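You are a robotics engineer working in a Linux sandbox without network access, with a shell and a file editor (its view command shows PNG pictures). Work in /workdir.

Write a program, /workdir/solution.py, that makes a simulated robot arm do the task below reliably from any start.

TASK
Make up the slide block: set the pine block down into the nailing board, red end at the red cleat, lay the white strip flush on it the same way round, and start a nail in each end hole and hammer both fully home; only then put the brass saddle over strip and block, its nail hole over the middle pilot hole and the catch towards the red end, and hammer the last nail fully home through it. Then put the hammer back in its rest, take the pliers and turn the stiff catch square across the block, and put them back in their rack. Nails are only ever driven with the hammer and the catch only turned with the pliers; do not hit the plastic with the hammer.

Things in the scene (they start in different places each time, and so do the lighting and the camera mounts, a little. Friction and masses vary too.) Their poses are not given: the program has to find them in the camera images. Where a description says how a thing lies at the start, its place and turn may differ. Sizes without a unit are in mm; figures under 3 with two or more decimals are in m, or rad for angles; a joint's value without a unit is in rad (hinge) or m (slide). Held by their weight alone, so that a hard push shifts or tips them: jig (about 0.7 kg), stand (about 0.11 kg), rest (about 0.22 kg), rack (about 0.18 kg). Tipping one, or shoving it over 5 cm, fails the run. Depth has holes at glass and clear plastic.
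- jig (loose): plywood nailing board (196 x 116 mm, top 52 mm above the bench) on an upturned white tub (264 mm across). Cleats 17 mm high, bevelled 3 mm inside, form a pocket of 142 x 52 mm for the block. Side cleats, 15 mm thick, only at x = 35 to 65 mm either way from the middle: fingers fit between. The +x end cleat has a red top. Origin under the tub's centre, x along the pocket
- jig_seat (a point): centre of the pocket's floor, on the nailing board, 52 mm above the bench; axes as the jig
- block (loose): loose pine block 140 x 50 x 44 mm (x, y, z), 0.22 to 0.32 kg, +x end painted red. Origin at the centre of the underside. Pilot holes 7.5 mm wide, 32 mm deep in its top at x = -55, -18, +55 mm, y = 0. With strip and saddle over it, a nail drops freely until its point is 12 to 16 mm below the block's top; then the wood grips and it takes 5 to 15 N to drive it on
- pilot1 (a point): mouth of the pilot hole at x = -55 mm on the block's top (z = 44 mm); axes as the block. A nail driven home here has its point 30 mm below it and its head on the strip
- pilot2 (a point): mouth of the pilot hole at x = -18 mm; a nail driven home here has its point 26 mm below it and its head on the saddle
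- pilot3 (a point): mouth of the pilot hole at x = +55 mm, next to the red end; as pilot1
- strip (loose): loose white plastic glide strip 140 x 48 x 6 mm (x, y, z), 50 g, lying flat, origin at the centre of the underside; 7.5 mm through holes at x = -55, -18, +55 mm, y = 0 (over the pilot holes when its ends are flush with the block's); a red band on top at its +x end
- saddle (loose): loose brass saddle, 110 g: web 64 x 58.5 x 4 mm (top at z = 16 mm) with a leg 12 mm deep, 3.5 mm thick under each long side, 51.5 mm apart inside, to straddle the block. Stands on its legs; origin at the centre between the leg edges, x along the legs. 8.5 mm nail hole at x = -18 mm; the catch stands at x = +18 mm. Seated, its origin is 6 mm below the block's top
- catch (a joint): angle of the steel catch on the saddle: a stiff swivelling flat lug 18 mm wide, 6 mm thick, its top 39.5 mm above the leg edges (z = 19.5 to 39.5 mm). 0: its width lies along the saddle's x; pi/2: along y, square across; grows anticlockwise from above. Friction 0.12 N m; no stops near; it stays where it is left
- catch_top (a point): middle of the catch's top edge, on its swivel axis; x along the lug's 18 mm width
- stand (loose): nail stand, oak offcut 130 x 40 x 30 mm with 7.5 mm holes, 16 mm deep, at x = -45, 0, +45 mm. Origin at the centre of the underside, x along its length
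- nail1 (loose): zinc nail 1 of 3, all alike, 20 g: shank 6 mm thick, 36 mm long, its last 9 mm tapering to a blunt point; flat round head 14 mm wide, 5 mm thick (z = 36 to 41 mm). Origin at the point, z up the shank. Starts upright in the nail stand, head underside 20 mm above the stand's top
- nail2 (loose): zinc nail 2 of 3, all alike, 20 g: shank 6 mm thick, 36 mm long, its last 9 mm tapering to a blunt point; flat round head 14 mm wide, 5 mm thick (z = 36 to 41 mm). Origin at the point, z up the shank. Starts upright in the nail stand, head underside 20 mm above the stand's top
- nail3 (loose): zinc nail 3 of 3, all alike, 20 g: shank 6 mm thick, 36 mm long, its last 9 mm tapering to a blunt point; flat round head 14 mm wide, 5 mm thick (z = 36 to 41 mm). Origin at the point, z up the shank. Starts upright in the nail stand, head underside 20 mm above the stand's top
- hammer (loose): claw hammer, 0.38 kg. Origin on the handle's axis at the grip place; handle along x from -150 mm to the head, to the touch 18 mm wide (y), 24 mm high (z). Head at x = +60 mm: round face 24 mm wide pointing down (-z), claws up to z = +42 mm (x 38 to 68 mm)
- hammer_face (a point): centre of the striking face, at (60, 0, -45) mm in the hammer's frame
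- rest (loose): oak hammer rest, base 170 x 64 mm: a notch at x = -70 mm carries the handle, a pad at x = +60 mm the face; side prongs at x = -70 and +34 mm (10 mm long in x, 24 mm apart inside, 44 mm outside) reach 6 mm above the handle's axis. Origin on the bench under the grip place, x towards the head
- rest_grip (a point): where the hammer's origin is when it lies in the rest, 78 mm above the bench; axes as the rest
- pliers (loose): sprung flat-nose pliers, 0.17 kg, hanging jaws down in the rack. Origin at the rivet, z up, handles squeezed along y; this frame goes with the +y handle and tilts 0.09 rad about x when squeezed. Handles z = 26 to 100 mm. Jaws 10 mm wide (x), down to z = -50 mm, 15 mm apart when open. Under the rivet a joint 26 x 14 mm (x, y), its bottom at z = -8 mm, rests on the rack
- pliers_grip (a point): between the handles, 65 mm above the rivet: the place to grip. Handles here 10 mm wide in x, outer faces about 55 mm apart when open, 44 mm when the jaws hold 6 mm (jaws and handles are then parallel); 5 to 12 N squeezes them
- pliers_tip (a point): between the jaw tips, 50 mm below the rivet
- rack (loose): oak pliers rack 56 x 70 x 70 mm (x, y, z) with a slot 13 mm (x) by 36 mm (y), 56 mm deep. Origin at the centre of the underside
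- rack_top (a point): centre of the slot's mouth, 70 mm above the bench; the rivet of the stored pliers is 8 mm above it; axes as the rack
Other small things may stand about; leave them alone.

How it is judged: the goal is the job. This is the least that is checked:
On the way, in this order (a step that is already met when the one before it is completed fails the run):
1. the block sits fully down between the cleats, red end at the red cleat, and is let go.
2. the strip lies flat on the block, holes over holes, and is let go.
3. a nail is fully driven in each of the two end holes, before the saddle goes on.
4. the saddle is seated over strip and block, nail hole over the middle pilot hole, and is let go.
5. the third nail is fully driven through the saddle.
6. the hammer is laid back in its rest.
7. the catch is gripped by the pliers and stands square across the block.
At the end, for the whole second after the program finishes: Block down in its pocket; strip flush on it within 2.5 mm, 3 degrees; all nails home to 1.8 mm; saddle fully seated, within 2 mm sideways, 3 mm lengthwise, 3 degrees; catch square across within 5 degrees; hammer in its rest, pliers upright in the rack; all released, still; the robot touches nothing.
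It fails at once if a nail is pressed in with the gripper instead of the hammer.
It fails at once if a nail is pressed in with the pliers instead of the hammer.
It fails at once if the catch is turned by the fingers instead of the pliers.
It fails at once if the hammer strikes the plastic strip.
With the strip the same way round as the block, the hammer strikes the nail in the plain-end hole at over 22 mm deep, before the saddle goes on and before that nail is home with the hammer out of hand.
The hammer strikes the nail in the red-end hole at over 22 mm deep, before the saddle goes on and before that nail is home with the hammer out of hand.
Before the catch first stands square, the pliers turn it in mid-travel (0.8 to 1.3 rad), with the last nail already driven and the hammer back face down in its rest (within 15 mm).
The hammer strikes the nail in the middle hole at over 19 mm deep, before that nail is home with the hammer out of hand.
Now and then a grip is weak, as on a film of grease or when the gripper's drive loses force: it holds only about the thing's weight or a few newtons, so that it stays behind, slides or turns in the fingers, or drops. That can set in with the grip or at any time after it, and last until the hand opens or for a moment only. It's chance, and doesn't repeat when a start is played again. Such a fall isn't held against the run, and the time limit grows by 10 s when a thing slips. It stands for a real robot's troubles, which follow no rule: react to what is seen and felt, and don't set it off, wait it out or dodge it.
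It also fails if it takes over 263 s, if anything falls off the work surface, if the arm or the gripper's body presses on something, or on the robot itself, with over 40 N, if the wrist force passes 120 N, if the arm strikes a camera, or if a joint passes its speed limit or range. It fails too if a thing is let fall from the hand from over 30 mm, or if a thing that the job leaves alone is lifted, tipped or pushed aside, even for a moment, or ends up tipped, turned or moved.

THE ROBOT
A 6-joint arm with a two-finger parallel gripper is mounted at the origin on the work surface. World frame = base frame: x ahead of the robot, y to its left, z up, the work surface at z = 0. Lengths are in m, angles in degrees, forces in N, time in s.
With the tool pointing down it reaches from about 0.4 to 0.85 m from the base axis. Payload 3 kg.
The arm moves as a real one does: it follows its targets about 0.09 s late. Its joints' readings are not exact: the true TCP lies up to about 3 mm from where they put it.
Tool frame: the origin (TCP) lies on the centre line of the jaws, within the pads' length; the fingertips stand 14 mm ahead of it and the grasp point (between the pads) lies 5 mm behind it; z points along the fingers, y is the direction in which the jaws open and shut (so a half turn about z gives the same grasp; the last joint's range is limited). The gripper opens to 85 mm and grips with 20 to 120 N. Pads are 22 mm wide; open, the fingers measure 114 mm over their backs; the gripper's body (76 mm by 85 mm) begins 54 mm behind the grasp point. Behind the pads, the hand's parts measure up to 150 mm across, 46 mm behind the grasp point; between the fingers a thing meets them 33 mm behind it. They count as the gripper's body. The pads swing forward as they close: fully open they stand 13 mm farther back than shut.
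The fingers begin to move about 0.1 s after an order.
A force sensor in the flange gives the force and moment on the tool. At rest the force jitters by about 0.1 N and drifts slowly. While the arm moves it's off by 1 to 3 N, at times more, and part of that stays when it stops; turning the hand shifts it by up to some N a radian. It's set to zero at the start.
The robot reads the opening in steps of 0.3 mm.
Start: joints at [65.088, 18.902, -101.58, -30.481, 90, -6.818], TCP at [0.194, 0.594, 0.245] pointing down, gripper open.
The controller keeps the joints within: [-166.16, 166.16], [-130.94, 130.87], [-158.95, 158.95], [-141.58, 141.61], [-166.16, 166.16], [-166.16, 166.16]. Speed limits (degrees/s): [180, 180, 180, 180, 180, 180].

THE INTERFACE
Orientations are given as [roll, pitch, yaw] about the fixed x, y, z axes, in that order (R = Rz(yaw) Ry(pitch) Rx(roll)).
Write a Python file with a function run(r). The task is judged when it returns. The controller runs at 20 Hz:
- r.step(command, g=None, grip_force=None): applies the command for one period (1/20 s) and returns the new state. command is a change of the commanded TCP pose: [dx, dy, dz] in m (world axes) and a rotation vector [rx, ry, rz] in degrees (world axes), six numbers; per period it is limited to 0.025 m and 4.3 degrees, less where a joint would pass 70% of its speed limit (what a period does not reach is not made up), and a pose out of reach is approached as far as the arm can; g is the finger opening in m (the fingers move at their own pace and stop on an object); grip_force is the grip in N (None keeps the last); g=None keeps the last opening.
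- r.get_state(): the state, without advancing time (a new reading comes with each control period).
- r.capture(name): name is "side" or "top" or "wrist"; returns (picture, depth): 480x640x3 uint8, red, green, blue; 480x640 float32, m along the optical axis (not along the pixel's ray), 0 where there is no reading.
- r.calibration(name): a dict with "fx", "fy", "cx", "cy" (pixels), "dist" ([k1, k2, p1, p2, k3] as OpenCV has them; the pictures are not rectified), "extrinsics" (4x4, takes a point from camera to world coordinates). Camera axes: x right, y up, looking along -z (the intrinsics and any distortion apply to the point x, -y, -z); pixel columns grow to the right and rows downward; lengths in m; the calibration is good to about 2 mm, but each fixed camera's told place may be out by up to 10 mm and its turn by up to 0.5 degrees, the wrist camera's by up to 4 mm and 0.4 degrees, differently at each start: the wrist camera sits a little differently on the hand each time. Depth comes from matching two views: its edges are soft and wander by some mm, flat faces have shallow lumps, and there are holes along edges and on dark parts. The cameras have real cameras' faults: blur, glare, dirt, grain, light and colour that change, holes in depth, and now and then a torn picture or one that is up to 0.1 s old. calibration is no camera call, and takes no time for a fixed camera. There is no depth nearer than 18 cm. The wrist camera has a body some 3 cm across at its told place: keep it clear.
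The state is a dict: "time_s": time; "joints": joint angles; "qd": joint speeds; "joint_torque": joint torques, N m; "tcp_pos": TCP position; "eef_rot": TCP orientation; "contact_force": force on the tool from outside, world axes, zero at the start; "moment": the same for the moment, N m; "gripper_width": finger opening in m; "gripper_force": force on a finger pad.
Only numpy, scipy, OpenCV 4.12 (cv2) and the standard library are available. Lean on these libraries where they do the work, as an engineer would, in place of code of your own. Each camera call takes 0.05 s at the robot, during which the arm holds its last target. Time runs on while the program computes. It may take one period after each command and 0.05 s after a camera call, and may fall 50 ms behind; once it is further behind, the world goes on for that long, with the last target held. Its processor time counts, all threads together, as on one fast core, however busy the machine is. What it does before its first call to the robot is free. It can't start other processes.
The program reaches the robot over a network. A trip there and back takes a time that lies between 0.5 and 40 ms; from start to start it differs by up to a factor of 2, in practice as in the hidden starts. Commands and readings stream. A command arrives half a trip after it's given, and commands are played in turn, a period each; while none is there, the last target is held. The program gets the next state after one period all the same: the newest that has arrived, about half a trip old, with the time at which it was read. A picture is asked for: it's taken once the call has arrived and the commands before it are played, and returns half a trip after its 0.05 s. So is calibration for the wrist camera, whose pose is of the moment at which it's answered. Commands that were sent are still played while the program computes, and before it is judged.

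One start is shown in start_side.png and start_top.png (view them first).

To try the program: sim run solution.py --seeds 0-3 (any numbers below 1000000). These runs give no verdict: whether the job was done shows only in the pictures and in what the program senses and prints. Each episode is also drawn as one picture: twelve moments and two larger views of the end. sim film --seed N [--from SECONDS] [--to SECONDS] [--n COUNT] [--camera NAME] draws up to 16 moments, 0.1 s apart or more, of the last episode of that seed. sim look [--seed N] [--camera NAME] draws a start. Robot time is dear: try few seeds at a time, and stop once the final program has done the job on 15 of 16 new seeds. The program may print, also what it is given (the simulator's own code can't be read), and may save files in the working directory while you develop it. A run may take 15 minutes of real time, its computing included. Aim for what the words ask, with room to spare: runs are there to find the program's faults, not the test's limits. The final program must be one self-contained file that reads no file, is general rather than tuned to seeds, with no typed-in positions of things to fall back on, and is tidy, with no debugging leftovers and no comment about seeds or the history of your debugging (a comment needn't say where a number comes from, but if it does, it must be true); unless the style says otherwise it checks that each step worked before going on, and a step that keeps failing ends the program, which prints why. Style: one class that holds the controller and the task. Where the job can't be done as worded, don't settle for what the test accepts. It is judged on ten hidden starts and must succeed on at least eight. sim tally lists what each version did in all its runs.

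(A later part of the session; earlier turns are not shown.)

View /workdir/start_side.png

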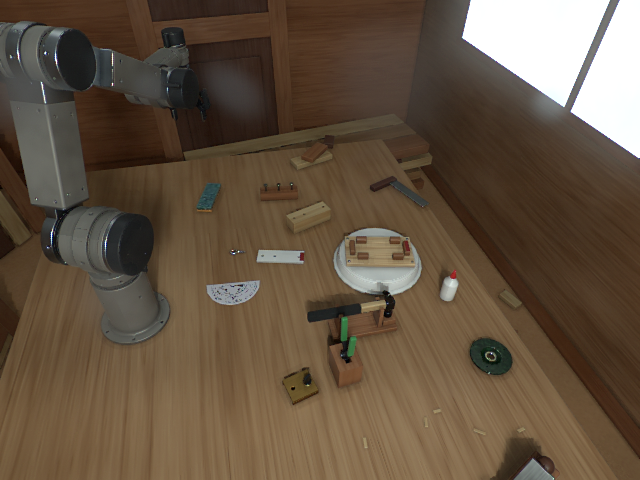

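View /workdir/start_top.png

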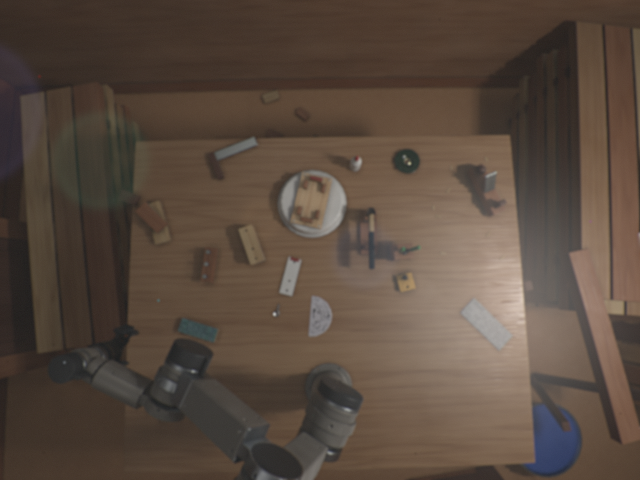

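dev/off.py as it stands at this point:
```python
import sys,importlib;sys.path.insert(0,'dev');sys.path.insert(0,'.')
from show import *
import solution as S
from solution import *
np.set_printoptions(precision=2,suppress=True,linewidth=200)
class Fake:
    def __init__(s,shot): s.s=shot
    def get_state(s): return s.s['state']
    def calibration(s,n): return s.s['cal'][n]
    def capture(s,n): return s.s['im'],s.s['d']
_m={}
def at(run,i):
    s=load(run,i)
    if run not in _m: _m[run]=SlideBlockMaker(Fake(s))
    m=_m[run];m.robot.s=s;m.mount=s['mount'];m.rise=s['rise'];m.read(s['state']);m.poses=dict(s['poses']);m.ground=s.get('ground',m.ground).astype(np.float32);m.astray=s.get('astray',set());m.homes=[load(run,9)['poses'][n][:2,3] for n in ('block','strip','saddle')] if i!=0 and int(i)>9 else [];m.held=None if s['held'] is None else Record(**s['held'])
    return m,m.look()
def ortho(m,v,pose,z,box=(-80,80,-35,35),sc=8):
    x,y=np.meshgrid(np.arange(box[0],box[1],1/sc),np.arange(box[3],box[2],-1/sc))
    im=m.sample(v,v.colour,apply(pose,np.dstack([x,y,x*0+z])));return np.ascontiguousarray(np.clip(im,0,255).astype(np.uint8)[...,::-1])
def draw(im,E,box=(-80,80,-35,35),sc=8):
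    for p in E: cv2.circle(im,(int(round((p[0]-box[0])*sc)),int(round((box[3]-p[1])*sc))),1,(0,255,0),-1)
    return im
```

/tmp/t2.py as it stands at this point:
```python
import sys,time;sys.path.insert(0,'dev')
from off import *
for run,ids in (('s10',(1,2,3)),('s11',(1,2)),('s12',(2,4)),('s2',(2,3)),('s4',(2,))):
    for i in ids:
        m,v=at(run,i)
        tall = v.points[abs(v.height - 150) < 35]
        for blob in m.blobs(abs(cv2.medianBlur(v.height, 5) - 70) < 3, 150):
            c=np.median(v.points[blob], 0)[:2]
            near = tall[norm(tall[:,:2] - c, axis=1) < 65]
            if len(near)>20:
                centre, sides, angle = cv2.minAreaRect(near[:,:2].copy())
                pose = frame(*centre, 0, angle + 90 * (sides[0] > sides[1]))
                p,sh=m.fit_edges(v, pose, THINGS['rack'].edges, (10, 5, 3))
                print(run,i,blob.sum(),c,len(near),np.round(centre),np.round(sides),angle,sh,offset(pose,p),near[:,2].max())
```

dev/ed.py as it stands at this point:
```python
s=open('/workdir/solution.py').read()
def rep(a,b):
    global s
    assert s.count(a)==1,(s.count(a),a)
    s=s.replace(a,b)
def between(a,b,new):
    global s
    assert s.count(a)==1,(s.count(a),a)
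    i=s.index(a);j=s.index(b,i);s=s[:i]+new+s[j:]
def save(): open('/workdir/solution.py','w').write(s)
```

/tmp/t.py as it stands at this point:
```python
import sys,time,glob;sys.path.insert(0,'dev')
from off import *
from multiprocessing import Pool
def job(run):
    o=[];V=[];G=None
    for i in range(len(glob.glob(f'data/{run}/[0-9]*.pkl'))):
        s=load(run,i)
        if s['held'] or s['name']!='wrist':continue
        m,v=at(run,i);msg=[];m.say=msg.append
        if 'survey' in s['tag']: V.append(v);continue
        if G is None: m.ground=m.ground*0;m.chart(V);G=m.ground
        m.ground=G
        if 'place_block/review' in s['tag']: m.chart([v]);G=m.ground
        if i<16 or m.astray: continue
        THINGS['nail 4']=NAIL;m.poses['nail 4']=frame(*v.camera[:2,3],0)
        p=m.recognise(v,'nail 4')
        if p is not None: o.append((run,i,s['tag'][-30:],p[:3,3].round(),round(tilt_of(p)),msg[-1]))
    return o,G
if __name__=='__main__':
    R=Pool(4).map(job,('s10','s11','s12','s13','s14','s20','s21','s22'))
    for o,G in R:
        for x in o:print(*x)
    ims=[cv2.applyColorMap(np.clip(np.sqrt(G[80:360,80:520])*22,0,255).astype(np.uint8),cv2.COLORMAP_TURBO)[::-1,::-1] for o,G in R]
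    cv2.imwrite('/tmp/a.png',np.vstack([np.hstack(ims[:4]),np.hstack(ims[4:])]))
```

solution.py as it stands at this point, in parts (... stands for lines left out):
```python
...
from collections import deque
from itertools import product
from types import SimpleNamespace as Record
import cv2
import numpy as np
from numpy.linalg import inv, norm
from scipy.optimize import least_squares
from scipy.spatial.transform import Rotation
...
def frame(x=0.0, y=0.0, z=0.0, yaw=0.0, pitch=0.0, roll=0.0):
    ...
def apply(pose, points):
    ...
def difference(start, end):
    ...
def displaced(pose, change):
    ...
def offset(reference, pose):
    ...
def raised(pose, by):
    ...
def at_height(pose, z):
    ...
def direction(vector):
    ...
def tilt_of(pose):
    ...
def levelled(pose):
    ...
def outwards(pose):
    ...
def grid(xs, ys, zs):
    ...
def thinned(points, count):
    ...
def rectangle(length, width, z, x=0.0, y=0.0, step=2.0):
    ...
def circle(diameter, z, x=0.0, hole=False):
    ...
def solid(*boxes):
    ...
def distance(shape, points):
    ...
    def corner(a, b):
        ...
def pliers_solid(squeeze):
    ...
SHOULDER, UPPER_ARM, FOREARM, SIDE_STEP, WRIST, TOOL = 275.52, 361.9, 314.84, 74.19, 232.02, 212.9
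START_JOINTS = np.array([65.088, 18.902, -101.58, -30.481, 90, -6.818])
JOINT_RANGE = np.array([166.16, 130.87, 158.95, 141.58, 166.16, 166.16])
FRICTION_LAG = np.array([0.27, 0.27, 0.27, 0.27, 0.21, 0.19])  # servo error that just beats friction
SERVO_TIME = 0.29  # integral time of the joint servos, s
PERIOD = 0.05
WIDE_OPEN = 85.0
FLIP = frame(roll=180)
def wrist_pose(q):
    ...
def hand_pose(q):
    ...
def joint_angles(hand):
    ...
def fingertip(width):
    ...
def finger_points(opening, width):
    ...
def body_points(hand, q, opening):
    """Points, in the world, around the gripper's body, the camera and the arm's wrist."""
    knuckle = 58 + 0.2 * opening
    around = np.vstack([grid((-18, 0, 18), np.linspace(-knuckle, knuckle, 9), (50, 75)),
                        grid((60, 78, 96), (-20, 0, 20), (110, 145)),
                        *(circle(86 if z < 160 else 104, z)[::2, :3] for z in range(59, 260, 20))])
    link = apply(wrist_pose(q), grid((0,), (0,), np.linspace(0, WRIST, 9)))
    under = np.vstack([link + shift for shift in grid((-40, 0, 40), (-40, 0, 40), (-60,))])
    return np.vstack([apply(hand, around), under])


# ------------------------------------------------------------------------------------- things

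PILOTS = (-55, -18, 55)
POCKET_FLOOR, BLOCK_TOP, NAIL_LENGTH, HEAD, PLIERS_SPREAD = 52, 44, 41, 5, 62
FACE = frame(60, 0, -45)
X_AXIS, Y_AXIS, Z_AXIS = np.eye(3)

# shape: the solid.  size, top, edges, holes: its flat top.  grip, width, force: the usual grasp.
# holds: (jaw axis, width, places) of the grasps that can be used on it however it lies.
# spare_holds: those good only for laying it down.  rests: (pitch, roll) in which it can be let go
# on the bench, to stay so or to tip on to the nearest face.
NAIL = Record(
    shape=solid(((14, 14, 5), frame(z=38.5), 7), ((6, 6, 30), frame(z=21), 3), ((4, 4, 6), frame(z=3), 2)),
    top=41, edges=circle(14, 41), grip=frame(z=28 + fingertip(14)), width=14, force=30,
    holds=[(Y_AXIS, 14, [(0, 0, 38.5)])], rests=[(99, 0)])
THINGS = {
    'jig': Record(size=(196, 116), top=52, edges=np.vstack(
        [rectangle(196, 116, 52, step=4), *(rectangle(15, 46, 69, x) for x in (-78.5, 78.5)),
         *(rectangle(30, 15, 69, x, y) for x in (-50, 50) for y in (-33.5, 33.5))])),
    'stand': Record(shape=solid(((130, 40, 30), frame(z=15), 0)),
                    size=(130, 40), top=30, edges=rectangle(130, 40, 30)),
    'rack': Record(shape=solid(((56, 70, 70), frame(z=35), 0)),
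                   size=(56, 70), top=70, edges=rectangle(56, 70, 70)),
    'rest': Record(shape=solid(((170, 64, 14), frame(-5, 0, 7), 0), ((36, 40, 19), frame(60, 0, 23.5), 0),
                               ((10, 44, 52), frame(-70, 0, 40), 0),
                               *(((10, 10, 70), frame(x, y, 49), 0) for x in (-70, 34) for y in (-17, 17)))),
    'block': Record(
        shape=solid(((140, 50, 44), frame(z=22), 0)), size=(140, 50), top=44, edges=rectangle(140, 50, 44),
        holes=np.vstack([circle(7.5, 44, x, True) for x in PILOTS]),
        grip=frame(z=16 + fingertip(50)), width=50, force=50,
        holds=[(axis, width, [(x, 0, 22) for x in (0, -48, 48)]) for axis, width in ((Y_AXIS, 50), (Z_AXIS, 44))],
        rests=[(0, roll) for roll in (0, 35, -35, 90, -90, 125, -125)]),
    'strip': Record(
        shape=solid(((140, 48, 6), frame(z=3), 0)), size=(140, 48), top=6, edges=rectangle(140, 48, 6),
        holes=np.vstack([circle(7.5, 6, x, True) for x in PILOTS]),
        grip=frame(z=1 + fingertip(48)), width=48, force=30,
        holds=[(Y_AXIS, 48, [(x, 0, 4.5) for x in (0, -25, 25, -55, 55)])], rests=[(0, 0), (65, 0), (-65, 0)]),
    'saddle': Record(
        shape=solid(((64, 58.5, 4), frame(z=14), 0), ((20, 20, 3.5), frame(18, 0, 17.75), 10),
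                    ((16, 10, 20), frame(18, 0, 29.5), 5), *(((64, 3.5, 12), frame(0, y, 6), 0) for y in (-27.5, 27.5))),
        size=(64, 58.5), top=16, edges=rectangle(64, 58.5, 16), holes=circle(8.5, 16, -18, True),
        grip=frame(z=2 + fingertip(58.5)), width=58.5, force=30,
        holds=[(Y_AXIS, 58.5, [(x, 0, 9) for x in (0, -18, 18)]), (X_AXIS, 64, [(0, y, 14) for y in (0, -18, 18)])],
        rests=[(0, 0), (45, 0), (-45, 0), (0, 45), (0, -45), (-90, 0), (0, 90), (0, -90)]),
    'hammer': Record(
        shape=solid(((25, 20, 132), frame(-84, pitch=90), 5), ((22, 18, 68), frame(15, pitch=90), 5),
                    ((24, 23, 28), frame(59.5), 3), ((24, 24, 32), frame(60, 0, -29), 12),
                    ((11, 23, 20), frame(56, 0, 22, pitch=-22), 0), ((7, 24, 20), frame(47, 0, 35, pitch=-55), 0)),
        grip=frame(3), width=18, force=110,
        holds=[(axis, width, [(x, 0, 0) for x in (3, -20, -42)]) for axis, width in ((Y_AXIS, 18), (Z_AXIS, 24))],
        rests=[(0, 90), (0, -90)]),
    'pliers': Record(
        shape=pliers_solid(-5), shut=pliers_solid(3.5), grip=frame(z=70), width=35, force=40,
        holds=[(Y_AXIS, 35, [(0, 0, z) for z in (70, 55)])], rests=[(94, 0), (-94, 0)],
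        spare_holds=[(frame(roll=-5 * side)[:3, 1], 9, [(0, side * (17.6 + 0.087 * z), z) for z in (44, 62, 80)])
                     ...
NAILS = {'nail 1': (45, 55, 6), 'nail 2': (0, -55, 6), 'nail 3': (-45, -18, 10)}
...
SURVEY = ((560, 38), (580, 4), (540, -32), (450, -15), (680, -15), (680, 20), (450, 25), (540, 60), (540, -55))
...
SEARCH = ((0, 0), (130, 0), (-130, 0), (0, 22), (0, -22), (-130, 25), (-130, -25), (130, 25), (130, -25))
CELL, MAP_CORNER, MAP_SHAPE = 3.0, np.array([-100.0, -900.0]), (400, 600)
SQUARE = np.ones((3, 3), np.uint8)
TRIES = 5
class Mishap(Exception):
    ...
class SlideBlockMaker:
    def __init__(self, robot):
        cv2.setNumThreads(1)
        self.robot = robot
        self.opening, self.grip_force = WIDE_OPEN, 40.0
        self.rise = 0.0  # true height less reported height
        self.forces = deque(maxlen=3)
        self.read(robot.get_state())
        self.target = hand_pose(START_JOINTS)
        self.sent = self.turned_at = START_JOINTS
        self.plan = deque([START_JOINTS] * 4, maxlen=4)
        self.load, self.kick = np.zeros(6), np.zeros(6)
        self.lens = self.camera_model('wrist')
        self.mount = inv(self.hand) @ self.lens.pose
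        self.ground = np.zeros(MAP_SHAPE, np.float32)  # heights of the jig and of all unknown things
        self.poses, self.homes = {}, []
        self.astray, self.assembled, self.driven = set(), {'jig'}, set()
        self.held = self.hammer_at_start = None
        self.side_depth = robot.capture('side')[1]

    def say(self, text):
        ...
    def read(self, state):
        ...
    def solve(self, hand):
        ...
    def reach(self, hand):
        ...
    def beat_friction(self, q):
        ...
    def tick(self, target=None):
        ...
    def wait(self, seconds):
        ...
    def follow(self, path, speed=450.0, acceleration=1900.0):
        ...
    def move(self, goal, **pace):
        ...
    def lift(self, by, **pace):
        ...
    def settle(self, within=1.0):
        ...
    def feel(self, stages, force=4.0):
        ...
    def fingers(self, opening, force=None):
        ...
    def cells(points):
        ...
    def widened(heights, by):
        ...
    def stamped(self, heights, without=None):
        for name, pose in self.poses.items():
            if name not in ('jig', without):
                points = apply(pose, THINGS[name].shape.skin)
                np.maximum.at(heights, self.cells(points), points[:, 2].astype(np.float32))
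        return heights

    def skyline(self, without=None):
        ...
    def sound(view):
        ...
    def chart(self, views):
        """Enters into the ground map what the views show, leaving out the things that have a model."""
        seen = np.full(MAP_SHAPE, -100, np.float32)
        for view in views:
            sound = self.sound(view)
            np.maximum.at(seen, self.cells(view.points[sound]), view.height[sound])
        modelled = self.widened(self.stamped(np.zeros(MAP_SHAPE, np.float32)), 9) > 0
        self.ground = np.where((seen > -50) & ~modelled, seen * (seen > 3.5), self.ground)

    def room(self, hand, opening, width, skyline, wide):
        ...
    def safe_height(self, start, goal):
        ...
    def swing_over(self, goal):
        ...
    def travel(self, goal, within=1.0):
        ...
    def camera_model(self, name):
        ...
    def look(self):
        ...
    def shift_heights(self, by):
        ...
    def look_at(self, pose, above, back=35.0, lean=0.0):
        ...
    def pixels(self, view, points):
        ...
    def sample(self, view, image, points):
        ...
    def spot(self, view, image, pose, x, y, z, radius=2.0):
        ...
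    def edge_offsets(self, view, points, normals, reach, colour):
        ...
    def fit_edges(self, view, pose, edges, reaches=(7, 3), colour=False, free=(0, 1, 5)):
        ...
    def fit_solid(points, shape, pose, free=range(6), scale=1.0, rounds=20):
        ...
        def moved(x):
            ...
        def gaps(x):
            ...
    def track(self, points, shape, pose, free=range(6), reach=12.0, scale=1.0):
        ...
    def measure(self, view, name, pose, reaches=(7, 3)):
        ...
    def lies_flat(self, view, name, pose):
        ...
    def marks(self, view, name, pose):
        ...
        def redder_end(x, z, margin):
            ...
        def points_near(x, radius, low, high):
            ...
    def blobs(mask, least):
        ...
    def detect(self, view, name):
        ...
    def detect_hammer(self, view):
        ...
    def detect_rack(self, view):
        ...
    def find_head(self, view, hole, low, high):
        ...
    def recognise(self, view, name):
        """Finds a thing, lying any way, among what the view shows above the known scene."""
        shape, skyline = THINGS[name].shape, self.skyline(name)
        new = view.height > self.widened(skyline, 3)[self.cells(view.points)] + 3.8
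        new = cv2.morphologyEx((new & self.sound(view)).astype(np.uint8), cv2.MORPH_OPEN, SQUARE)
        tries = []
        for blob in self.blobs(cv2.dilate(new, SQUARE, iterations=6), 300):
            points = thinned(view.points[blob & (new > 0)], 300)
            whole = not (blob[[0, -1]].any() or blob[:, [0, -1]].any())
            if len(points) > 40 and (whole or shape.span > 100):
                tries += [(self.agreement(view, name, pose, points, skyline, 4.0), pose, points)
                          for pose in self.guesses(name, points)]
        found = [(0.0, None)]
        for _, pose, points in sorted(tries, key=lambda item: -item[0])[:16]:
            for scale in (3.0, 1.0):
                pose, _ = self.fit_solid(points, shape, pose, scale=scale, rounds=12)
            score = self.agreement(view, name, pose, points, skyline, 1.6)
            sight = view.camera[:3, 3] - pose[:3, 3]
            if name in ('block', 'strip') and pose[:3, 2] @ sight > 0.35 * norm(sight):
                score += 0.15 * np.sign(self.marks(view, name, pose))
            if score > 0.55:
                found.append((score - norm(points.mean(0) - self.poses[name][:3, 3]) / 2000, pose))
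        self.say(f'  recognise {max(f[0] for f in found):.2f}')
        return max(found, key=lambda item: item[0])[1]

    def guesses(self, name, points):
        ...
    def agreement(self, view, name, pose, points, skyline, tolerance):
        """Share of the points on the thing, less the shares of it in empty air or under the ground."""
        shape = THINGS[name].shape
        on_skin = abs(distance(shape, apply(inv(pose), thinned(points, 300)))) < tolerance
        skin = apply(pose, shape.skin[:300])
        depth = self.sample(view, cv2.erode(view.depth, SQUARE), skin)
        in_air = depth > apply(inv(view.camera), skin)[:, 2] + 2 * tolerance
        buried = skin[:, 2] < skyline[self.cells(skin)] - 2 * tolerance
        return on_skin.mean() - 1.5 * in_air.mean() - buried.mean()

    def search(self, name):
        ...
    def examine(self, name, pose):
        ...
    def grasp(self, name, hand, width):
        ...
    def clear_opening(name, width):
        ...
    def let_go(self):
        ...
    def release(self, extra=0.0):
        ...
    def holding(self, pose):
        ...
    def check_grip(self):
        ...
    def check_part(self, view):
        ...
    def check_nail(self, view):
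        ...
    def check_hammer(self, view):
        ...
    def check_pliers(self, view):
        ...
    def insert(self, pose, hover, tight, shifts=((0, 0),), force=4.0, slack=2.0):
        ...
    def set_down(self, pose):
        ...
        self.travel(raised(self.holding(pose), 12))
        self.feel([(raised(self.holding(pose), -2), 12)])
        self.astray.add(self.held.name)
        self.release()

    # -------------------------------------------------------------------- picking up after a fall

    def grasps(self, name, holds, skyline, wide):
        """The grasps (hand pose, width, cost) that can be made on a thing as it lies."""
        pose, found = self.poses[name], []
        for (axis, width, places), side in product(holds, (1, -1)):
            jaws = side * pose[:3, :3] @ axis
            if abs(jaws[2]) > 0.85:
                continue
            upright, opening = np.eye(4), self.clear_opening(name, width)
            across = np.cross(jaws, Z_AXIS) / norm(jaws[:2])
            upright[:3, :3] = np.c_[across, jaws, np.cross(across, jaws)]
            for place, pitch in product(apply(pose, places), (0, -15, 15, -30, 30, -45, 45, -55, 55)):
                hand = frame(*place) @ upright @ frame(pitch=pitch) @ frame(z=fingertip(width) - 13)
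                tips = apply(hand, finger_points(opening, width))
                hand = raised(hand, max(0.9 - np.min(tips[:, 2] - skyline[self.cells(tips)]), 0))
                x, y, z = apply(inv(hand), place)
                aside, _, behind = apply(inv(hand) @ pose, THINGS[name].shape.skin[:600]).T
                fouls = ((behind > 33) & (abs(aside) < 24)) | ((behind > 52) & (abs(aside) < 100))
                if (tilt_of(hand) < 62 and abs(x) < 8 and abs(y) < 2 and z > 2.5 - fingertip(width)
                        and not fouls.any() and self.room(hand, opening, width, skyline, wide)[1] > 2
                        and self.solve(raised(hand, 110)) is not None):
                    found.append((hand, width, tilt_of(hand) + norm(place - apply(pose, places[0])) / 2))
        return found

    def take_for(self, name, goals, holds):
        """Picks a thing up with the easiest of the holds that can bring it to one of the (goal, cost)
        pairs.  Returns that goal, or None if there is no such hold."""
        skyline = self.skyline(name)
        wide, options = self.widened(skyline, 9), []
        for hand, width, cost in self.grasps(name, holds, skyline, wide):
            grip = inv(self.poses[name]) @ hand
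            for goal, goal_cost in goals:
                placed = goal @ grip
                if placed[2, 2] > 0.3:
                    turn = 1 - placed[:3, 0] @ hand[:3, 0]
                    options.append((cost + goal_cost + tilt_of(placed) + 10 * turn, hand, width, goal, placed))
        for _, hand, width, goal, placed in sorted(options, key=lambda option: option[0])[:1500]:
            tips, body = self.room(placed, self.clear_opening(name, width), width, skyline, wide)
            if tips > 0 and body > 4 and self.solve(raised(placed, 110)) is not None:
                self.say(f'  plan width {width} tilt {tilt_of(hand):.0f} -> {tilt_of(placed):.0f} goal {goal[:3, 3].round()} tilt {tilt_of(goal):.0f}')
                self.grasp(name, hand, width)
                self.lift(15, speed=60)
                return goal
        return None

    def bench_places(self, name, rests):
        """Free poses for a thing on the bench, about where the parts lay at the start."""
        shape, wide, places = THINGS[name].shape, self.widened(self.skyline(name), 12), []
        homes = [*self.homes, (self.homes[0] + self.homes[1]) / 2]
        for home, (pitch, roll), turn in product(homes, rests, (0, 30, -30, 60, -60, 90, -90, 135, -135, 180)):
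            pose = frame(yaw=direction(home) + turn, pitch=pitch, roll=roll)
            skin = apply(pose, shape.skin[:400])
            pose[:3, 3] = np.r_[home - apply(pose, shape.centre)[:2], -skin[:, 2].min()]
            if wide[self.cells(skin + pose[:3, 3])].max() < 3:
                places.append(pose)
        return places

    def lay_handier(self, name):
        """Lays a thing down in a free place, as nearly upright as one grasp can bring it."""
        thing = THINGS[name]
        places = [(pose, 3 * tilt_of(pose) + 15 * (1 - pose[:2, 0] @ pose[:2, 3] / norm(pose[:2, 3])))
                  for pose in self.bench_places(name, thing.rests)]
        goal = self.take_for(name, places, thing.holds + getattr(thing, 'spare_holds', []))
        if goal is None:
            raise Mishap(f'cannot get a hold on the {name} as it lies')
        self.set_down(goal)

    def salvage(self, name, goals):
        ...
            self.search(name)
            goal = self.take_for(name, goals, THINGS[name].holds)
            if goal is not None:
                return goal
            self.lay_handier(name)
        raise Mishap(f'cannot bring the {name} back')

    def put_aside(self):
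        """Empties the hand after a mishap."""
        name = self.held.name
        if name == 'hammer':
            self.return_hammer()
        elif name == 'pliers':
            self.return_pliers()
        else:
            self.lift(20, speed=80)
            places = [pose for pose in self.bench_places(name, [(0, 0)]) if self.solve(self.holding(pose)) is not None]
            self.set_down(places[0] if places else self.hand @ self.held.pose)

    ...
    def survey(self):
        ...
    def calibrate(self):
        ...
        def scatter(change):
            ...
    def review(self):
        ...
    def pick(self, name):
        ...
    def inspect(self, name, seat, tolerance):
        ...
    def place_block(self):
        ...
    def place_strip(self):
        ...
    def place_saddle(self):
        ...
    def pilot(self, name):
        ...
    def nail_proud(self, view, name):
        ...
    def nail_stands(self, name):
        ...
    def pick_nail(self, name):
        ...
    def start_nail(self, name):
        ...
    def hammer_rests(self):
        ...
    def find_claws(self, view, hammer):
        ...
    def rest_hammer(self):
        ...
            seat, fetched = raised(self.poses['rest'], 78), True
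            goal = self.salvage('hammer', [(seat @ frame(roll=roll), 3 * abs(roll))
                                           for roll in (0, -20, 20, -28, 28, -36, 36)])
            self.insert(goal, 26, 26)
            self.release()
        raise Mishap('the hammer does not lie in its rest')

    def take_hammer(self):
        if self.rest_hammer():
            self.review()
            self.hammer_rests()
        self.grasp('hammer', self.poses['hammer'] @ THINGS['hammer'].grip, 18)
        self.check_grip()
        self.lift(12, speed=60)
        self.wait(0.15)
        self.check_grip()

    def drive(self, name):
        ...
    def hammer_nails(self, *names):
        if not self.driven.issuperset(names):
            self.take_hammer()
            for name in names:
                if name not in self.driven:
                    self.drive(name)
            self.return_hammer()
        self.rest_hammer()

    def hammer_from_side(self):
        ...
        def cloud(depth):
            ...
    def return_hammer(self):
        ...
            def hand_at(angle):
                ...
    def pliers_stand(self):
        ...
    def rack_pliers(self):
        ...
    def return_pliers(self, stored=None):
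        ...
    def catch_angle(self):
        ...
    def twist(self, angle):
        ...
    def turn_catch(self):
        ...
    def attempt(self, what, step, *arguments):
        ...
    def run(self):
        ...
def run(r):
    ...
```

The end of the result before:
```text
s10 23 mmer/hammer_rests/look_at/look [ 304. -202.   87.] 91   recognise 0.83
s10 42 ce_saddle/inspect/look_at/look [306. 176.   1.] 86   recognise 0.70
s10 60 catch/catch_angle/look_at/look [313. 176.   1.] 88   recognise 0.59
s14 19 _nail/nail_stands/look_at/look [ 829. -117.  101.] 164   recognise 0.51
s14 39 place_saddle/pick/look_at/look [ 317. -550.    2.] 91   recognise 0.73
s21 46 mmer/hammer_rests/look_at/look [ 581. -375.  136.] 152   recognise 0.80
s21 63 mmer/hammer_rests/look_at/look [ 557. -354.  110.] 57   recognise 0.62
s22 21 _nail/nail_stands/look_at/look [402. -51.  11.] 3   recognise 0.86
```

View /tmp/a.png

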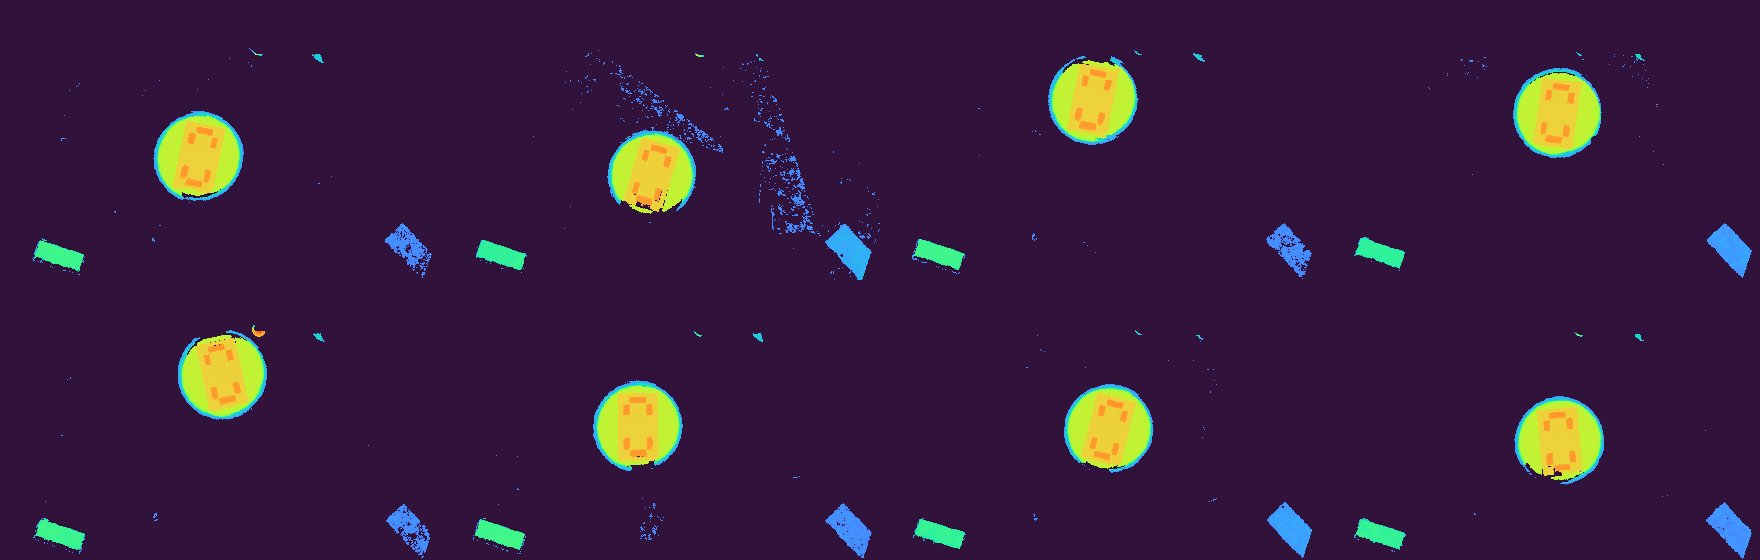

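```bash
cd /workdir && cat > /tmp/t2.py <<'E'
import sys;sys.path.insert(0,'dev')
from off import *
for run,i in (('s10',12),('s13',12),('s22',26)):
    m,v=at(run,i);P=apply(inv(m.poses['jig']),v.points[m.sound(v)]);r=norm(P[:,:2],axis=1);k=(abs(P[:,1])>70)&(P[:,2]<45)
    print(run,[(a,round(float(np.percentile(P[k&(abs(r-a)<1),2],90)),1)) for a in range(100,140,2) if (k&(abs(r-a)<1)).sum()>10])
E
python3 /tmp/t2.py
```

```text
s10 [(100, 40.5), (102, 40.4), (104, 40.4), (106, 40.4), (108, 40.4), (110, 40.4), (112, 39.9), (114, 38.4), (116, 36.9), (126, 9.3), (128, 8.3), (130, 7.3), (132, 5.2), (134, 2.0), (136, 0.7), (138, 0.6)]
s13 [(122, 23.0), (124, 18.0), (126, 11.6), (128, 8.9), (130, 7.8), (132, 6.7), (134, 5.1), (136, 0.3), (138, 0.3)]
s22 [(100, 40.6), (102, 40.6), (104, 40.6), (106, 40.5), (108, 40.5), (110, 40.3), (112, 39.9), (114, 39.0), (116, 37.3), (118, 35.3), (124, 11.5), (126, 10.3), (128, 8.7), (130, 7.4), (132, 5.4), (134, 2.3), (136, 0.8), (138, 0.7)]
```

```bash
cd /workdir && python3 - <<'E'
import sys;sys.path.insert(0,'dev')
from ed import *
between("    'jig': Record(size=(196, 116)","    'stand'",'''    'jig': Record(
        shape=solid(((264, 264, 8), frame(z=4), 132), ((246, 246, 14), frame(z=15), 123),
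                    ((236, 236, 18), frame(z=31), 118), ((196, 116, 12), frame(z=46), 0),
                    *(((length, width, 17), frame(x, y, 60.5), 0) for length, width, x, y in CLEATS)),
        size=(196, 116), top=52,
        edges=np.vstack([rectangle(196, 116, 52, step=4),
                         *(rectangle(length, width, 69, x, y) for length, width, x, y in CLEATS)])),
''')
rep("FACE = frame(60, 0, -45)\n","CLEATS = [(15, 46, x, 0) for x in (-78.5, 78.5)] + [(30, 15, x, y) for x in (-50, 50) for y in (-33.5, 33.5)]\nFACE = frame(60, 0, -45)\n")
rep("if name not in ('jig', without):","if name != without:")
rep("# heights of the jig and of all unknown things","# heights of the things that have no model")
rep('''            np.maximum.at(seen, self.cells(view.points[sound]), view.height[sound])
''','''            heights = view.height * (view.height > 0.012 * view.depth)
            np.maximum.at(seen, self.cells(view.points[sound]), heights[sound])
''')
rep("np.where((seen > -50) & ~modelled, seen * (seen > 3.5), self.ground)","np.where((seen >= 0) & ~modelled, seen, self.ground)")
rep("return on_skin.mean() - 1.5 * in_air.mean() - buried.mean()","return on_skin.mean() - 1.5 * in_air.mean() - buried.mean() - 3 * np.mean(skin[:, 2] < -tolerance)")
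save()
E
python3 /tmp/t.py; python3 - <<'E'
import sys,time;t0=time.time();sys.path.insert(0,'dev')
from off import *
print(time.time()-t0,len(THINGS['jig'].shape.skin),np.__version__)
m,v=at('s13',38);t0=time.time();m.skyline();print(time.time()-t0);t0=time.time();m.chart([v]);print(time.time()-t0)
E
```

```text
s10 23 mmer/hammer_rests/look_at/look [ 304. -202.   87.] 91   recognise 0.83
s10 42 ce_saddle/inspect/look_at/look [310. 176.   1.] 87   recognise 0.50
s14 19 _nail/nail_stands/look_at/look [ 829. -117.  101.] 164   recognise 0.51
s21 46 mmer/hammer_rests/look_at/look [ 581. -375.  136.] 152   recognise 0.80
s21 63 mmer/hammer_rests/look_at/look [ 557. -354.  110.] 57   recognise 0.62
0.9763073921203613 99842 2.3.5
0.008306264877319336
0.023535966873168945
```

```bash
cd /workdir && python3 - <<'E'
import sys;sys.path.insert(0,'dev')
from ed import *
rep('''            whole = not (blob''','''            for tool in {'hammer', 'pliers'} - {name}:  # these may be some mm from where the survey put them
                points = points[distance(THINGS[tool].shape, apply(inv(self.poses[tool]), points)) > 8]
            whole = not (blob''')
save()
E
cat > dev/pl.py <<'E'
import sys,time,glob;sys.path.insert(0,'dev')
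from off import *
def goals(m,name):
    if name=='hammer':
        seat=raised(m.poses['rest'],78);return [(seat @ frame(roll=roll), 3 * abs(roll)) for roll in (0, -20, 20, -28, 28, -36, 36)]
    if name=='pliers': return [(raised(m.poses['rack'],78) @ frame(yaw=t), 0) for t in (0,180)]
    if name in NAILS: return [(m.pilot(name)@frame(z=-13.5,yaw=t),0) for t in range(0,360,30)]
def plan(m,name,pose):
    m.poses[name]=pose;m.grasp=m.lift=lambda *a,**k:None;got=[];m.set_down=got.append;log=[];m.say=log.append
    t0=time.time()
    for k in range(3):
        g=goals(m,name)
        if g is not None and m.take_for(name,g,THINGS[name].holds) is not None: return 'OK',log,time.time()-t0
        if g is None and k and tilt_of(m.poses[name])<50: return 'OK',log,time.time()-t0
        try:m.lay_handier(name)
        except Mishap as e: return 'FAIL',log,time.time()-t0
        m.poses[name]=got[-1]
    return 'LOOP',log,time.time()-t0
if __name__=='__main__':
    for r,i,name in (('s20',61,'pliers'),('s22',27,'hammer'),('s23',11,'block')):
        m,v=at(r,i);m.ground*=0;m.homes=[load(r,8)['poses'][n][:2,3] for n in ('block','strip','saddle')];p=m.recognise(v,name)
        print(r,name,*plan(m,name,p),sep='\n   ')
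E
python3 dev/pl.py
```

```text
126.9 s:   recognise 0.94
s20
   pliers
   LOOP
   ['  plan width 9 tilt 0 -> 0 goal [ 435. -432.   13.] tilt 94', '  plan width 35 tilt 0 -> 0 goal [ 435. -432.   13.] tilt 94', '  plan width 35 tilt 0 -> 0 goal [ 435. -432.   13.] tilt 94']
   0.5118541717529297
 67.2 s:   recognise 0.91
s22
   hammer
   OK
   ['  plan width 24 tilt 20 -> 70 goal [ 476. -267.   78.] tilt 20']
   0.049532175064086914
 25.9 s:   recognise 0.98
s23
   block
   LOOP
   ['  plan width 44 tilt 0 -> 0 goal [476. 203.  25.] tilt 90', '  plan width 44 tilt 0 -> 0 goal [476. 203.  25.] tilt 90', '  plan width 44 tilt 0 -> 0 goal [476. 203.  25.] tilt 90']
   0.23479557037353516
```

```bash
cd /workdir && cat > /tmp/t2.py <<'E'
import sys;sys.path.insert(0,'dev')
from pl import *
for r,i,name in (('s20',61,'pliers'),('s23',11,'block')):
    m,v=at(r,i);m.ground*=0;m.homes=[load(r,8)['poses'][n][:2,3] for n in ('block','strip','saddle')];p=m.recognise(v,name)
    plan(m,name,p);pose=m.poses[name]
    sky=m.skyline(name);wide=m.widened(sky,9)
    G=m.grasps(name,THINGS[name].holds,sky,wide);print(name,[(w,round(tilt_of(h)),offset(pose,h)[:3].round()) for h,w,c in G])
    if name=='pliers':
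        axis,width,places=THINGS[name].holds[0]
        for side in (1,-1):
          jaws=side*pose[:3,:3]@axis;across=np.cross(jaws,Z_AXIS);up=np.eye(4);up[:3,:3]=np.c_[across,jaws,np.cross(across,jaws)];place=apply(pose,places[0])
          for pitch in (-55,-45,-30,30,45,55):
            hand=frame(*place)@up@frame(pitch=pitch)@frame(z=fingertip(width)-13);tips=apply(hand,finger_points(75,width));hand=raised(hand,max(0.9-tips[:,2].min(),0))
            print(side,pitch,place[2],apply(inv(hand),place),2.5-fingertip(width),m.room(hand,75,width,sky,wide))
    else:
        for h,w,c in G[:1]:
            for g in m.bench_places(name,[(0,35),(0,-35)])[:10]:
                pl=g@inv(pose)@h;print(round(tilt_of(pl)),m.room(pl,57,44,sky,wide))
E
python3 /tmp/t2.py
```

```text
126.9 s:   recognise 0.94
pliers [(35, 0, array([-6.,  0., 70.])), (35, 15, array([-8.,  0., 69.])), (35, 15, array([-8., -0., 69.])), (35, 0, array([-5.,  0., 55.])), (35, 15, array([-7.,  0., 54.])), (35, 15, array([-7., -0., 55.])), (35, 0, array([-6.,  0., 70.])), (35, 15, array([-8., -0., 69.])), (35, 15, array([-8.,  0., 69.])), (35, 0, array([-5.,  0., 55.])), (35, 15, array([-7., -0., 55.])), (35, 15, array([-7.,  0., 54.]))]
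1 -55 8.147385245728165 [-7.55  0.   -5.32] -10.53388658095757 (np.float64(0.9000000000000021), np.float64(16.004074544373342))
1 -45 8.147385245728165 [-6.88  0.   -6.91] -10.53388658095757 (np.float64(0.8999999999999986), np.float64(29.20823267864822))
1 -30 8.147385245728165 [-4.76  0.   -8.27] -10.53388658095757 (np.float64(0.9000000000000021), np.float64(47.28317571243625))
1 30 8.147385245728165 [ 4.76  0.   -8.27] -10.53388658095757 (np.float64(0.9000000000000021), np.float64(-25.55195484201832))
1 45 8.147385245728165 [ 6.88  0.   -6.91] -10.53388658095757 (np.float64(0.8999999999999986), np.float64(-62.70840703118583))
1 55 8.147385245728165 [ 7.55  0.   -5.32] -10.53388658095757 (-inf, -inf)
-1 -55 8.147385245728165 [-7.55  0.   -5.32] -10.53388658095757 (-inf, -inf)
-1 -45 8.147385245728165 [-6.88  0.   -6.91] -10.53388658095757 (np.float64(0.8999999999999986), np.float64(-34.58357477216916))
-1 -30 8.147385245728165 [-4.76  0.   -8.27] -10.53388658095757 (np.float64(0.9000000000000021), np.float64(0.9322158807984522))
-1 30 8.147385245728165 [ 4.76  0.   -8.27] -10.53388658095757 (np.float64(0.9000000000000021), np.float64(47.28317571243625))
-1 45 8.147385245728165 [ 6.88  0.   -6.91] -10.53388658095757 (np.float64(0.8999999999999986), np.float64(27.794019116275113))
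-1 55 8.147385245728165 [ 7.55  0.   -5.32] -10.53388658095757 (np.float64(0.9000000000000021), np.float64(1.8414144509601318))
 25.9 s:   recognise 0.98
block [(44, 0, array([ 0.,  1., 22.])), (44, 0, array([-48.,   1.,  22.])), (44, 15, array([-48.,   1.,  22.])), (44, 0, array([48.,  1., 22.])), (44, 15, array([48.,  1., 22.]))]
125 (-inf, -inf)
125 (-inf, -inf)
125 (-inf, -inf)
125 (-inf, -inf)
125 (-inf, -inf)
125 (-inf, -inf)
125 (-inf, -inf)
125 (-inf, -inf)
125 (-inf, -inf)
125 (-inf, -inf)
```

```bash
cd /workdir && python3 - <<'E'
import sys;sys.path.insert(0,'dev')
from ed import *
rep('''    def grasps(self, name, holds, skyline, wide):
        """The grasps (hand pose, width, cost) that can be made on a thing as it lies."""
        pose, found = self.poses[name], []
''','''    def grasps(self, name, pose, holds, skyline, wide):
        """The grasps (hand pose, width, cost) that can be made on a thing at this pose."""
        found = []
''')
between("    def take_for(self","    def bench_places",'''    def plan_transfer(self, name, pose, goals, holds, skyline):
        """The easiest (hand pose, width, goal) that takes a thing to one of the (goal, cost) pairs, or None."""
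        wide, options = self.widened(skyline, 9), []
        for hand, width, cost in self.grasps(name, pose, holds, skyline, wide):
            grip = inv(pose) @ hand
            for goal, goal_cost in goals:
                placed = goal @ grip
                if placed[2, 2] > 0.3:
                    turn = 1 - placed[:3, 0] @ hand[:3, 0]
                    options.append((cost + goal_cost + tilt_of(placed) + 10 * turn, hand, width, goal, placed))
        for _, hand, width, goal, placed in sorted(options, key=lambda option: option[0])[:1500]:
            tips, body = self.room(placed, self.clear_opening(name, width), width, skyline, wide)
            if tips > 0 and body > 4 and self.solve(raised(placed, 110)) is not None:
                return hand, width, goal
        return None

    def take(self, name, hand, width, goal):
        self.say(f'  plan width {width} tilt {tilt_of(hand):.0f} -> {tilt_of(goal @ inv(self.poses[name]) @ hand):.0f} goal {goal[:3, 3].round()} tilt {tilt_of(goal):.0f}')
        self.grasp(name, hand, width)
        self.lift(15, speed=60)
        return goal

''')
between("    def lay_handier(self","    def put_aside",'''    def lay_handier(self, name, goals=()):
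        """Lays a thing down in a free place from which it can go to one of the goals, or else as
        nearly upright as one grasp can bring it."""
        thing, skyline, places = THINGS[name], self.skyline(name), []
        for pose in self.bench_places(name, thing.rests):
            cost = 3 * tilt_of(pose) - 15 * pose[:2, 0] @ pose[:2, 3] / norm(pose[:2, 3])
            if goals and self.plan_transfer(name, pose, goals, thing.holds, skyline):
                cost -= 300
            places.append((pose, cost))
        holds = thing.holds + getattr(thing, 'spare_holds', [])
        plan = self.plan_transfer(name, self.poses[name], places, holds, skyline)
        if plan is None:
            raise Mishap(f'cannot get a hold on the {name} as it lies')
        self.set_down(self.take(name, *plan))

    def salvage(self, name, goals):
        """Finds a thing and picks it up so that it can go to one of the goals; returns that goal."""
        for _ in range(3):
            self.search(name)
            plan = self.plan_transfer(name, self.poses[name], goals, THINGS[name].holds, self.skyline(name))
            if plan:
                return self.take(name, *plan)
            self.lay_handier(name, goals)
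        raise Mishap(f'cannot bring the {name} back')

''')
save()
E
python3 - <<'E'
s=open('/workdir/dev/pl.py').read()
s=s.replace("""if g is not None and m.take_for(name,g,THINGS[name].holds) is not None: return 'OK',log,time.time()-t0""","""p=g and m.plan_transfer(name,m.poses[name],g,THINGS[name].holds,m.skyline(name))
        if p: m.take(name,*p);return 'OK',log,time.time()-t0""").replace("m.lay_handier(name)","m.lay_handier(name,g or ())")
open('/workdir/dev/pl.py','w').write(s)
E
python3 dev/pl.py; cat > /tmp/t2.py <<'E'
import sys;sys.path.insert(0,'dev')
from pl import *
for r,i,name in (('s23',11,'block'),):
    m,v=at(r,i);m.ground*=0;m.homes=[load(r,8)['poses'][n][:2,3] for n in ('block','strip','saddle')];pose=m.recognise(v,name)
    sky=m.skyline(name);wide=m.widened(sky,9)
    G=m.grasps(name,pose,THINGS[name].holds,sky,wide);print(name,[(w,round(tilt_of(h)),offset(pose,h)[:3].round()) for h,w,c in G])
    for h,w,c in G[:1]:
        for g in m.bench_places(name,[(0,35),(0,-35)]):
            pl=g@inv(pose)@h
            if tilt_of(pl)<90:print(round(tilt_of(pl)),np.round(m.room(pl,57,44,sky,wide)),end=';')
E
python3 /tmp/t2.py
```

```text
126.9 s:   recognise 0.94
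s20
   pliers
   OK
   ['  plan width 9 tilt 0 -> 0 goal [374. 192.  13.] tilt 94', '  plan width 35 tilt 55 -> 39 goal [ 606. -337.   78.] tilt 0']
   2.2999372482299805
 67.2 s:   recognise 0.91
s22
   hammer
   OK
   ['  plan width 24 tilt 20 -> 70 goal [ 476. -267.   78.] tilt 20']
   0.04626822471618652
 25.9 s:   recognise 0.98
s23
   block
   LOOP
   ['  plan width 44 tilt 0 -> 0 goal [476. 203.  25.] tilt 90', '  plan width 44 tilt 0 -> 0 goal [476. 203.  25.] tilt 90', '  plan width 44 tilt 0 -> 0 goal [476. 203.  25.] tilt 90']
   0.24845027923583984
 25.9 s:   recognise 0.98
block [(44, 0, array([ 0.,  1., 22.])), (44, 0, array([-48.,   1.,  22.])), (44, 15, array([-48.,   1.,  22.])), (44, 0, array([48.,  1., 22.])), (44, 15, array([48.,  1., 22.]))]
55 [-5.  4.];55 [-5.  4.];55 [-5.  4.];55 [-5.  4.];55 [-inf -inf];55 [-5.  4.];55 [-inf -inf];55 [-5.  4.];55 [-inf -inf];55 [-5.  4.];
```

```bash
cd /workdir && python3 - <<'E'
import sys;sys.path.insert(0,'dev')
from ed import *
rep("holds=[(axis, width, [(x, 0, 22) for x in (0, -48, 48)]) for axis, width in ((Y_AXIS, 50), (Z_AXIS, 44))],",
"""holds=[(Y_AXIS, 50, [(x, 0, z) for x in (0, -45, 45) for z in (22, 8, 36)]),
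               (Z_AXIS, 44, [(x, y, 22) for x in (0, -45, 45) for y in (0, -14, 14)])],""")
rep("for roll in (0, 35, -35, 90, -90, 125, -125)]","for roll in (0, 38, -38, 90, -90, 125, -125)]")
save()
E
python3 dev/pl.py | tail -5; cat > /tmp/t2.py <<'E'
import sys;sys.path.insert(0,'dev')
from pl import *
from multiprocessing import Pool
import collections
def job(a):
    run,name,rests,shot=a
    m,v=at(run,shot);m.ground*=0;m.homes=[load(run,8)['poses'][n][:2,3] for n in ('block','strip','saddle')]
    rng=np.random.default_rng(1);shape=THINGS[name].shape;sky=m.skyline(name);out=collections.Counter();base=dict(m.poses);n=0;T=0
    src=load(run,8)['poses'][name][:2,3];dst=m.poses['jig'][:2,3]
    while n<8:
        pitch,roll=rests[rng.integers(len(rests))];pose=frame(yaw=rng.uniform(0,360),pitch=pitch,roll=roll);skin=apply(pose,shape.skin[:600])
        c=src+(dst-src)*rng.uniform(0,1.3)+rng.normal(0,60,2);pose[:3,3]=np.r_[c-apply(pose,shape.centre)[:2],-skin[:,2].min()]
        h=sky[m.cells(skin+pose[:3,3])]
        if np.ptp(h)>1: continue
        pose[2,3]+=h.max();n+=1;m.poses=dict(base)
        r,log,t=plan(m,name,pose);out[r+str(len(log))]+=1;T=max(T,t)
    return name,rests,run,dict(out),round(T,1)
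J=[]
for run in ('s10','s13','s14','s21'):
    S_=[load(run,i)['tag'] for i in range(58)]
    f=lambda t:next(i for i,x in enumerate(S_) if t in x)
    J+=[(run,'hammer',[(0,90),(0,-90)],f('take_hammer')),(run,'nail 1',[(99,0)],f('pick_nail')),(run,'nail 3',[(99,0)],f('place_saddle/inspect')),(run,'pliers',[(94,0),(-94,0)],f('place_saddle/inspect')),(run,'block',[(0,90),(0,-90),(0,180)],8),(run,'saddle',[(0,90),(-90,0),(-155,0)],f('place_saddle/review')),(run,'strip',[(0,180)],f('place_block/inspect'))]
if __name__=='__main__':
    for r in sorted(Pool(4).map(job,J)):print(*r)
E
time python3 /tmp/t2.py
```

```text
s23
   block
   OK
   ['  plan width 44 tilt 0 -> 52 goal [472. 211.  15.] tilt 38']
   0.09488630294799805
block [(0, 90), (0, -90), (0, 180)] s10 {'OK1': 6, 'OK2': 2} 0.8
block [(0, 90), (0, -90), (0, 180)] s13 {'OK1': 6, 'OK2': 2} 0.7
block [(0, 90), (0, -90), (0, 180)] s14 {'OK1': 5, 'OK2': 3} 0.8
block [(0, 90), (0, -90), (0, 180)] s21 {'OK1': 7, 'OK2': 1} 0.4
hammer [(0, 90), (0, -90)] s10 {'OK1': 8} 0.2
hammer [(0, 90), (0, -90)] s13 {'OK1': 7, 'OK2': 1} 1.7
hammer [(0, 90), (0, -90)] s14 {'OK1': 8} 0.1
hammer [(0, 90), (0, -90)] s21 {'OK1': 5, 'FAIL0': 1, 'LOOP3': 2} 8.6
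nail 1 [(99, 0)] s10 {'OK2': 2, 'OK1': 5, 'FAIL0': 1} 1.4
nail 1 [(99, 0)] s13 {'OK2': 3, 'OK1': 5} 1.3
nail 1 [(99, 0)] s14 {'OK1': 7, 'OK2': 1} 0.8
nail 1 [(99, 0)] s21 {'OK1': 6, 'FAIL0': 1, 'OK2': 1} 0.9
nail 3 [(99, 0)] s10 {'LOOP3': 8} 6.8
nail 3 [(99, 0)] s13 {'LOOP3': 8} 5.7
nail 3 [(99, 0)] s14 {'LOOP3': 8} 6.2
nail 3 [(99, 0)] s21 {'FAIL0': 2, 'LOOP3': 6} 6.9
pliers [(94, 0), (-94, 0)] s10 {'OK1': 4, 'OK2': 4} 2.8
pliers [(94, 0), (-94, 0)] s13 {'OK2': 5, 'OK1': 3} 2.6
pliers [(94, 0), (-94, 0)] s14 {'OK2': 8} 5.5
pliers [(94, 0), (-94, 0)] s21 {'OK2': 5, 'OK1': 3} 3.0
saddle [(0, 90), (-90, 0), (-155, 0)] s10 {'OK1': 6, 'OK2': 1, 'FAIL0': 1} 0.7
saddle [(0, 90), (-90, 0), (-155, 0)] s13 {'OK1': 6, 'OK2': 1, 'FAIL0': 1} 0.5
saddle [(0, 90), (-90, 0), (-155, 0)] s14 {'OK1': 6, 'OK2': 2} 0.7
saddle [(0, 90), (-90, 0), (-155, 0)] s21 {'OK1': 6, 'OK2': 2} 0.6
strip [(0, 180)] s10 {'FAIL0': 8} 0.2
strip [(0, 180)] s13 {'FAIL0': 8} 0.2
strip [(0, 180)] s14 {'FAIL0': 8} 0.2
strip [(0, 180)] s21 {'FAIL0': 8} 0.2

real	1m27.803s
user	5m3.461s
sys	0m0.931s
```

```bash
cd /workdir && cat > /tmp/t3.py <<'E'
import sys;sys.path.insert(0,'dev')
from pl import *
for run in ('s10','s11','s12','s13','s14','s20','s21','s22'):
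    i=next(i for i in range(40) if 'take_hammer' in load(run,i)['tag']);m,v=at(run,i);m.ground*=0
    sky=m.skyline('hammer');wide=m.widened(sky,9);seat=raised(m.poses['rest'],78)
    print(run,'jig',offset(seat,m.poses['jig'])[:2].round(),'rack',offset(seat,m.poses['rack'])[:2].round(),'saddle',offset(seat,m.poses['saddle'])[:2].round())
    for side in (1,-1):
        o=[]
        for roll in (20,28,36,45):
            best=(-99,)
            for x in (3,-20,-42):
              for pitch in (0,-15,15,-30,30):
                for flip in (0,180):
                    h=seat@frame(roll=side*roll)@frame(x)@frame(roll=-side*90)@frame(pitch=pitch,yaw=0)@frame(yaw=flip)@frame(z=1)
                    t,b=m.room(h,37,24,sky,wide)
                    if t>0 and m.solve(raised(h,110)) is not None: best=max(best,(round(b),x,pitch,flip))
            o.append(best)
        print('    side',side,o)
E
python3 /tmp/t3.py
```

```text
s10 jig [102. 263.] rack [ 171. -223.] saddle [103. -99.]
    side 1 [(4, 3, 30, 180), (44, 3, 0, 0), (51, -42, 15, 0), (57, -42, 15, 0)]
    side -1 [(34, 3, 0, 180), (44, 3, 0, 180), (55, -20, 0, 180), (63, 3, -15, 180)]
s11 jig [-115.  251.] rack [ -62. -246.] saddle [-220.  -78.]
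    side 1 [(10, 3, 15, 180), (26, 3, 15, 0), (44, -42, 15, 0), (57, -42, 15, 0)]
    side -1 [(32, 3, 15, 180), (41, -42, 15, 180), (51, -42, 15, 180), (63, -42, 15, 180)]
s12 jig [238. 129.] rack [ 171. -176.] saddle [  49. -190.]
    side 1 [(32, 3, 15, 180), (44, 3, 0, 180), (55, -20, 0, 180), (63, -42, 15, 0)]
    side -1 [(34, 3, 0, 180), (44, 3, 0, 180), (55, -20, 0, 180), (57, 3, -15, 180)]
s13 jig [241. 151.] rack [156. -56.] saddle [ 104. -269.]
    side 1 [(34, 3, 0, 0), (44, 3, 0, 0), (51, -42, 15, 0), (63, -42, 15, 0)]
    side -1 [(34, 3, 0, 180), (44, 3, 0, 180), (55, -20, 0, 180), (63, 3, -15, 180)]
s14 jig [261. 307.] rack [181. -79.] saddle [  15. -170.]
    side 1 [(32, 3, 15, 0), (41, -42, 15, 0), (51, -42, 15, 0), (57, -42, 15, 180)]
    side -1 [(34, 3, 0, 180), (44, 3, 0, 180), (55, -20, 0, 180), (63, -42, 15, 180)]
s20 jig [ 62. 299.] rack [166. -96.] saddle [   1. -183.]
    side 1 [(32, 3, 15, 180), (44, 3, 0, 180), (55, -20, 0, 180), (57, -42, 15, 0)]
    side -1 [(34, 3, 0, 180), (44, 3, 0, 180), (55, -20, 0, 180), (63, -42, 15, 180)]
s21 jig [-105.  208.] rack [ -23. -121.] saddle [-256.  -83.]
    side 1 [(6, 3, 30, 180), (29, 3, 15, 0), (33, 3, 15, 0), (47, -42, 15, 0)]
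    side -1 [(6, -42, -30, 180), (-25, -42, -30, 180), (-14, -42, -30, 180), (0, 3, 15, 0)]
s22 jig [  1. 207.] rack [  34. -179.] saddle [ -89. -110.]
    side 1 [(-18, -20, 15, 0), (4, 3, 30, 180), (25, -42, 15, 0), (28, -20, 0, 180)]
    side -1 [(21, -20, -15, 180), (41, 3, -15, 180), (51, 3, -15, 180), (63, 3, -15, 180)]
```

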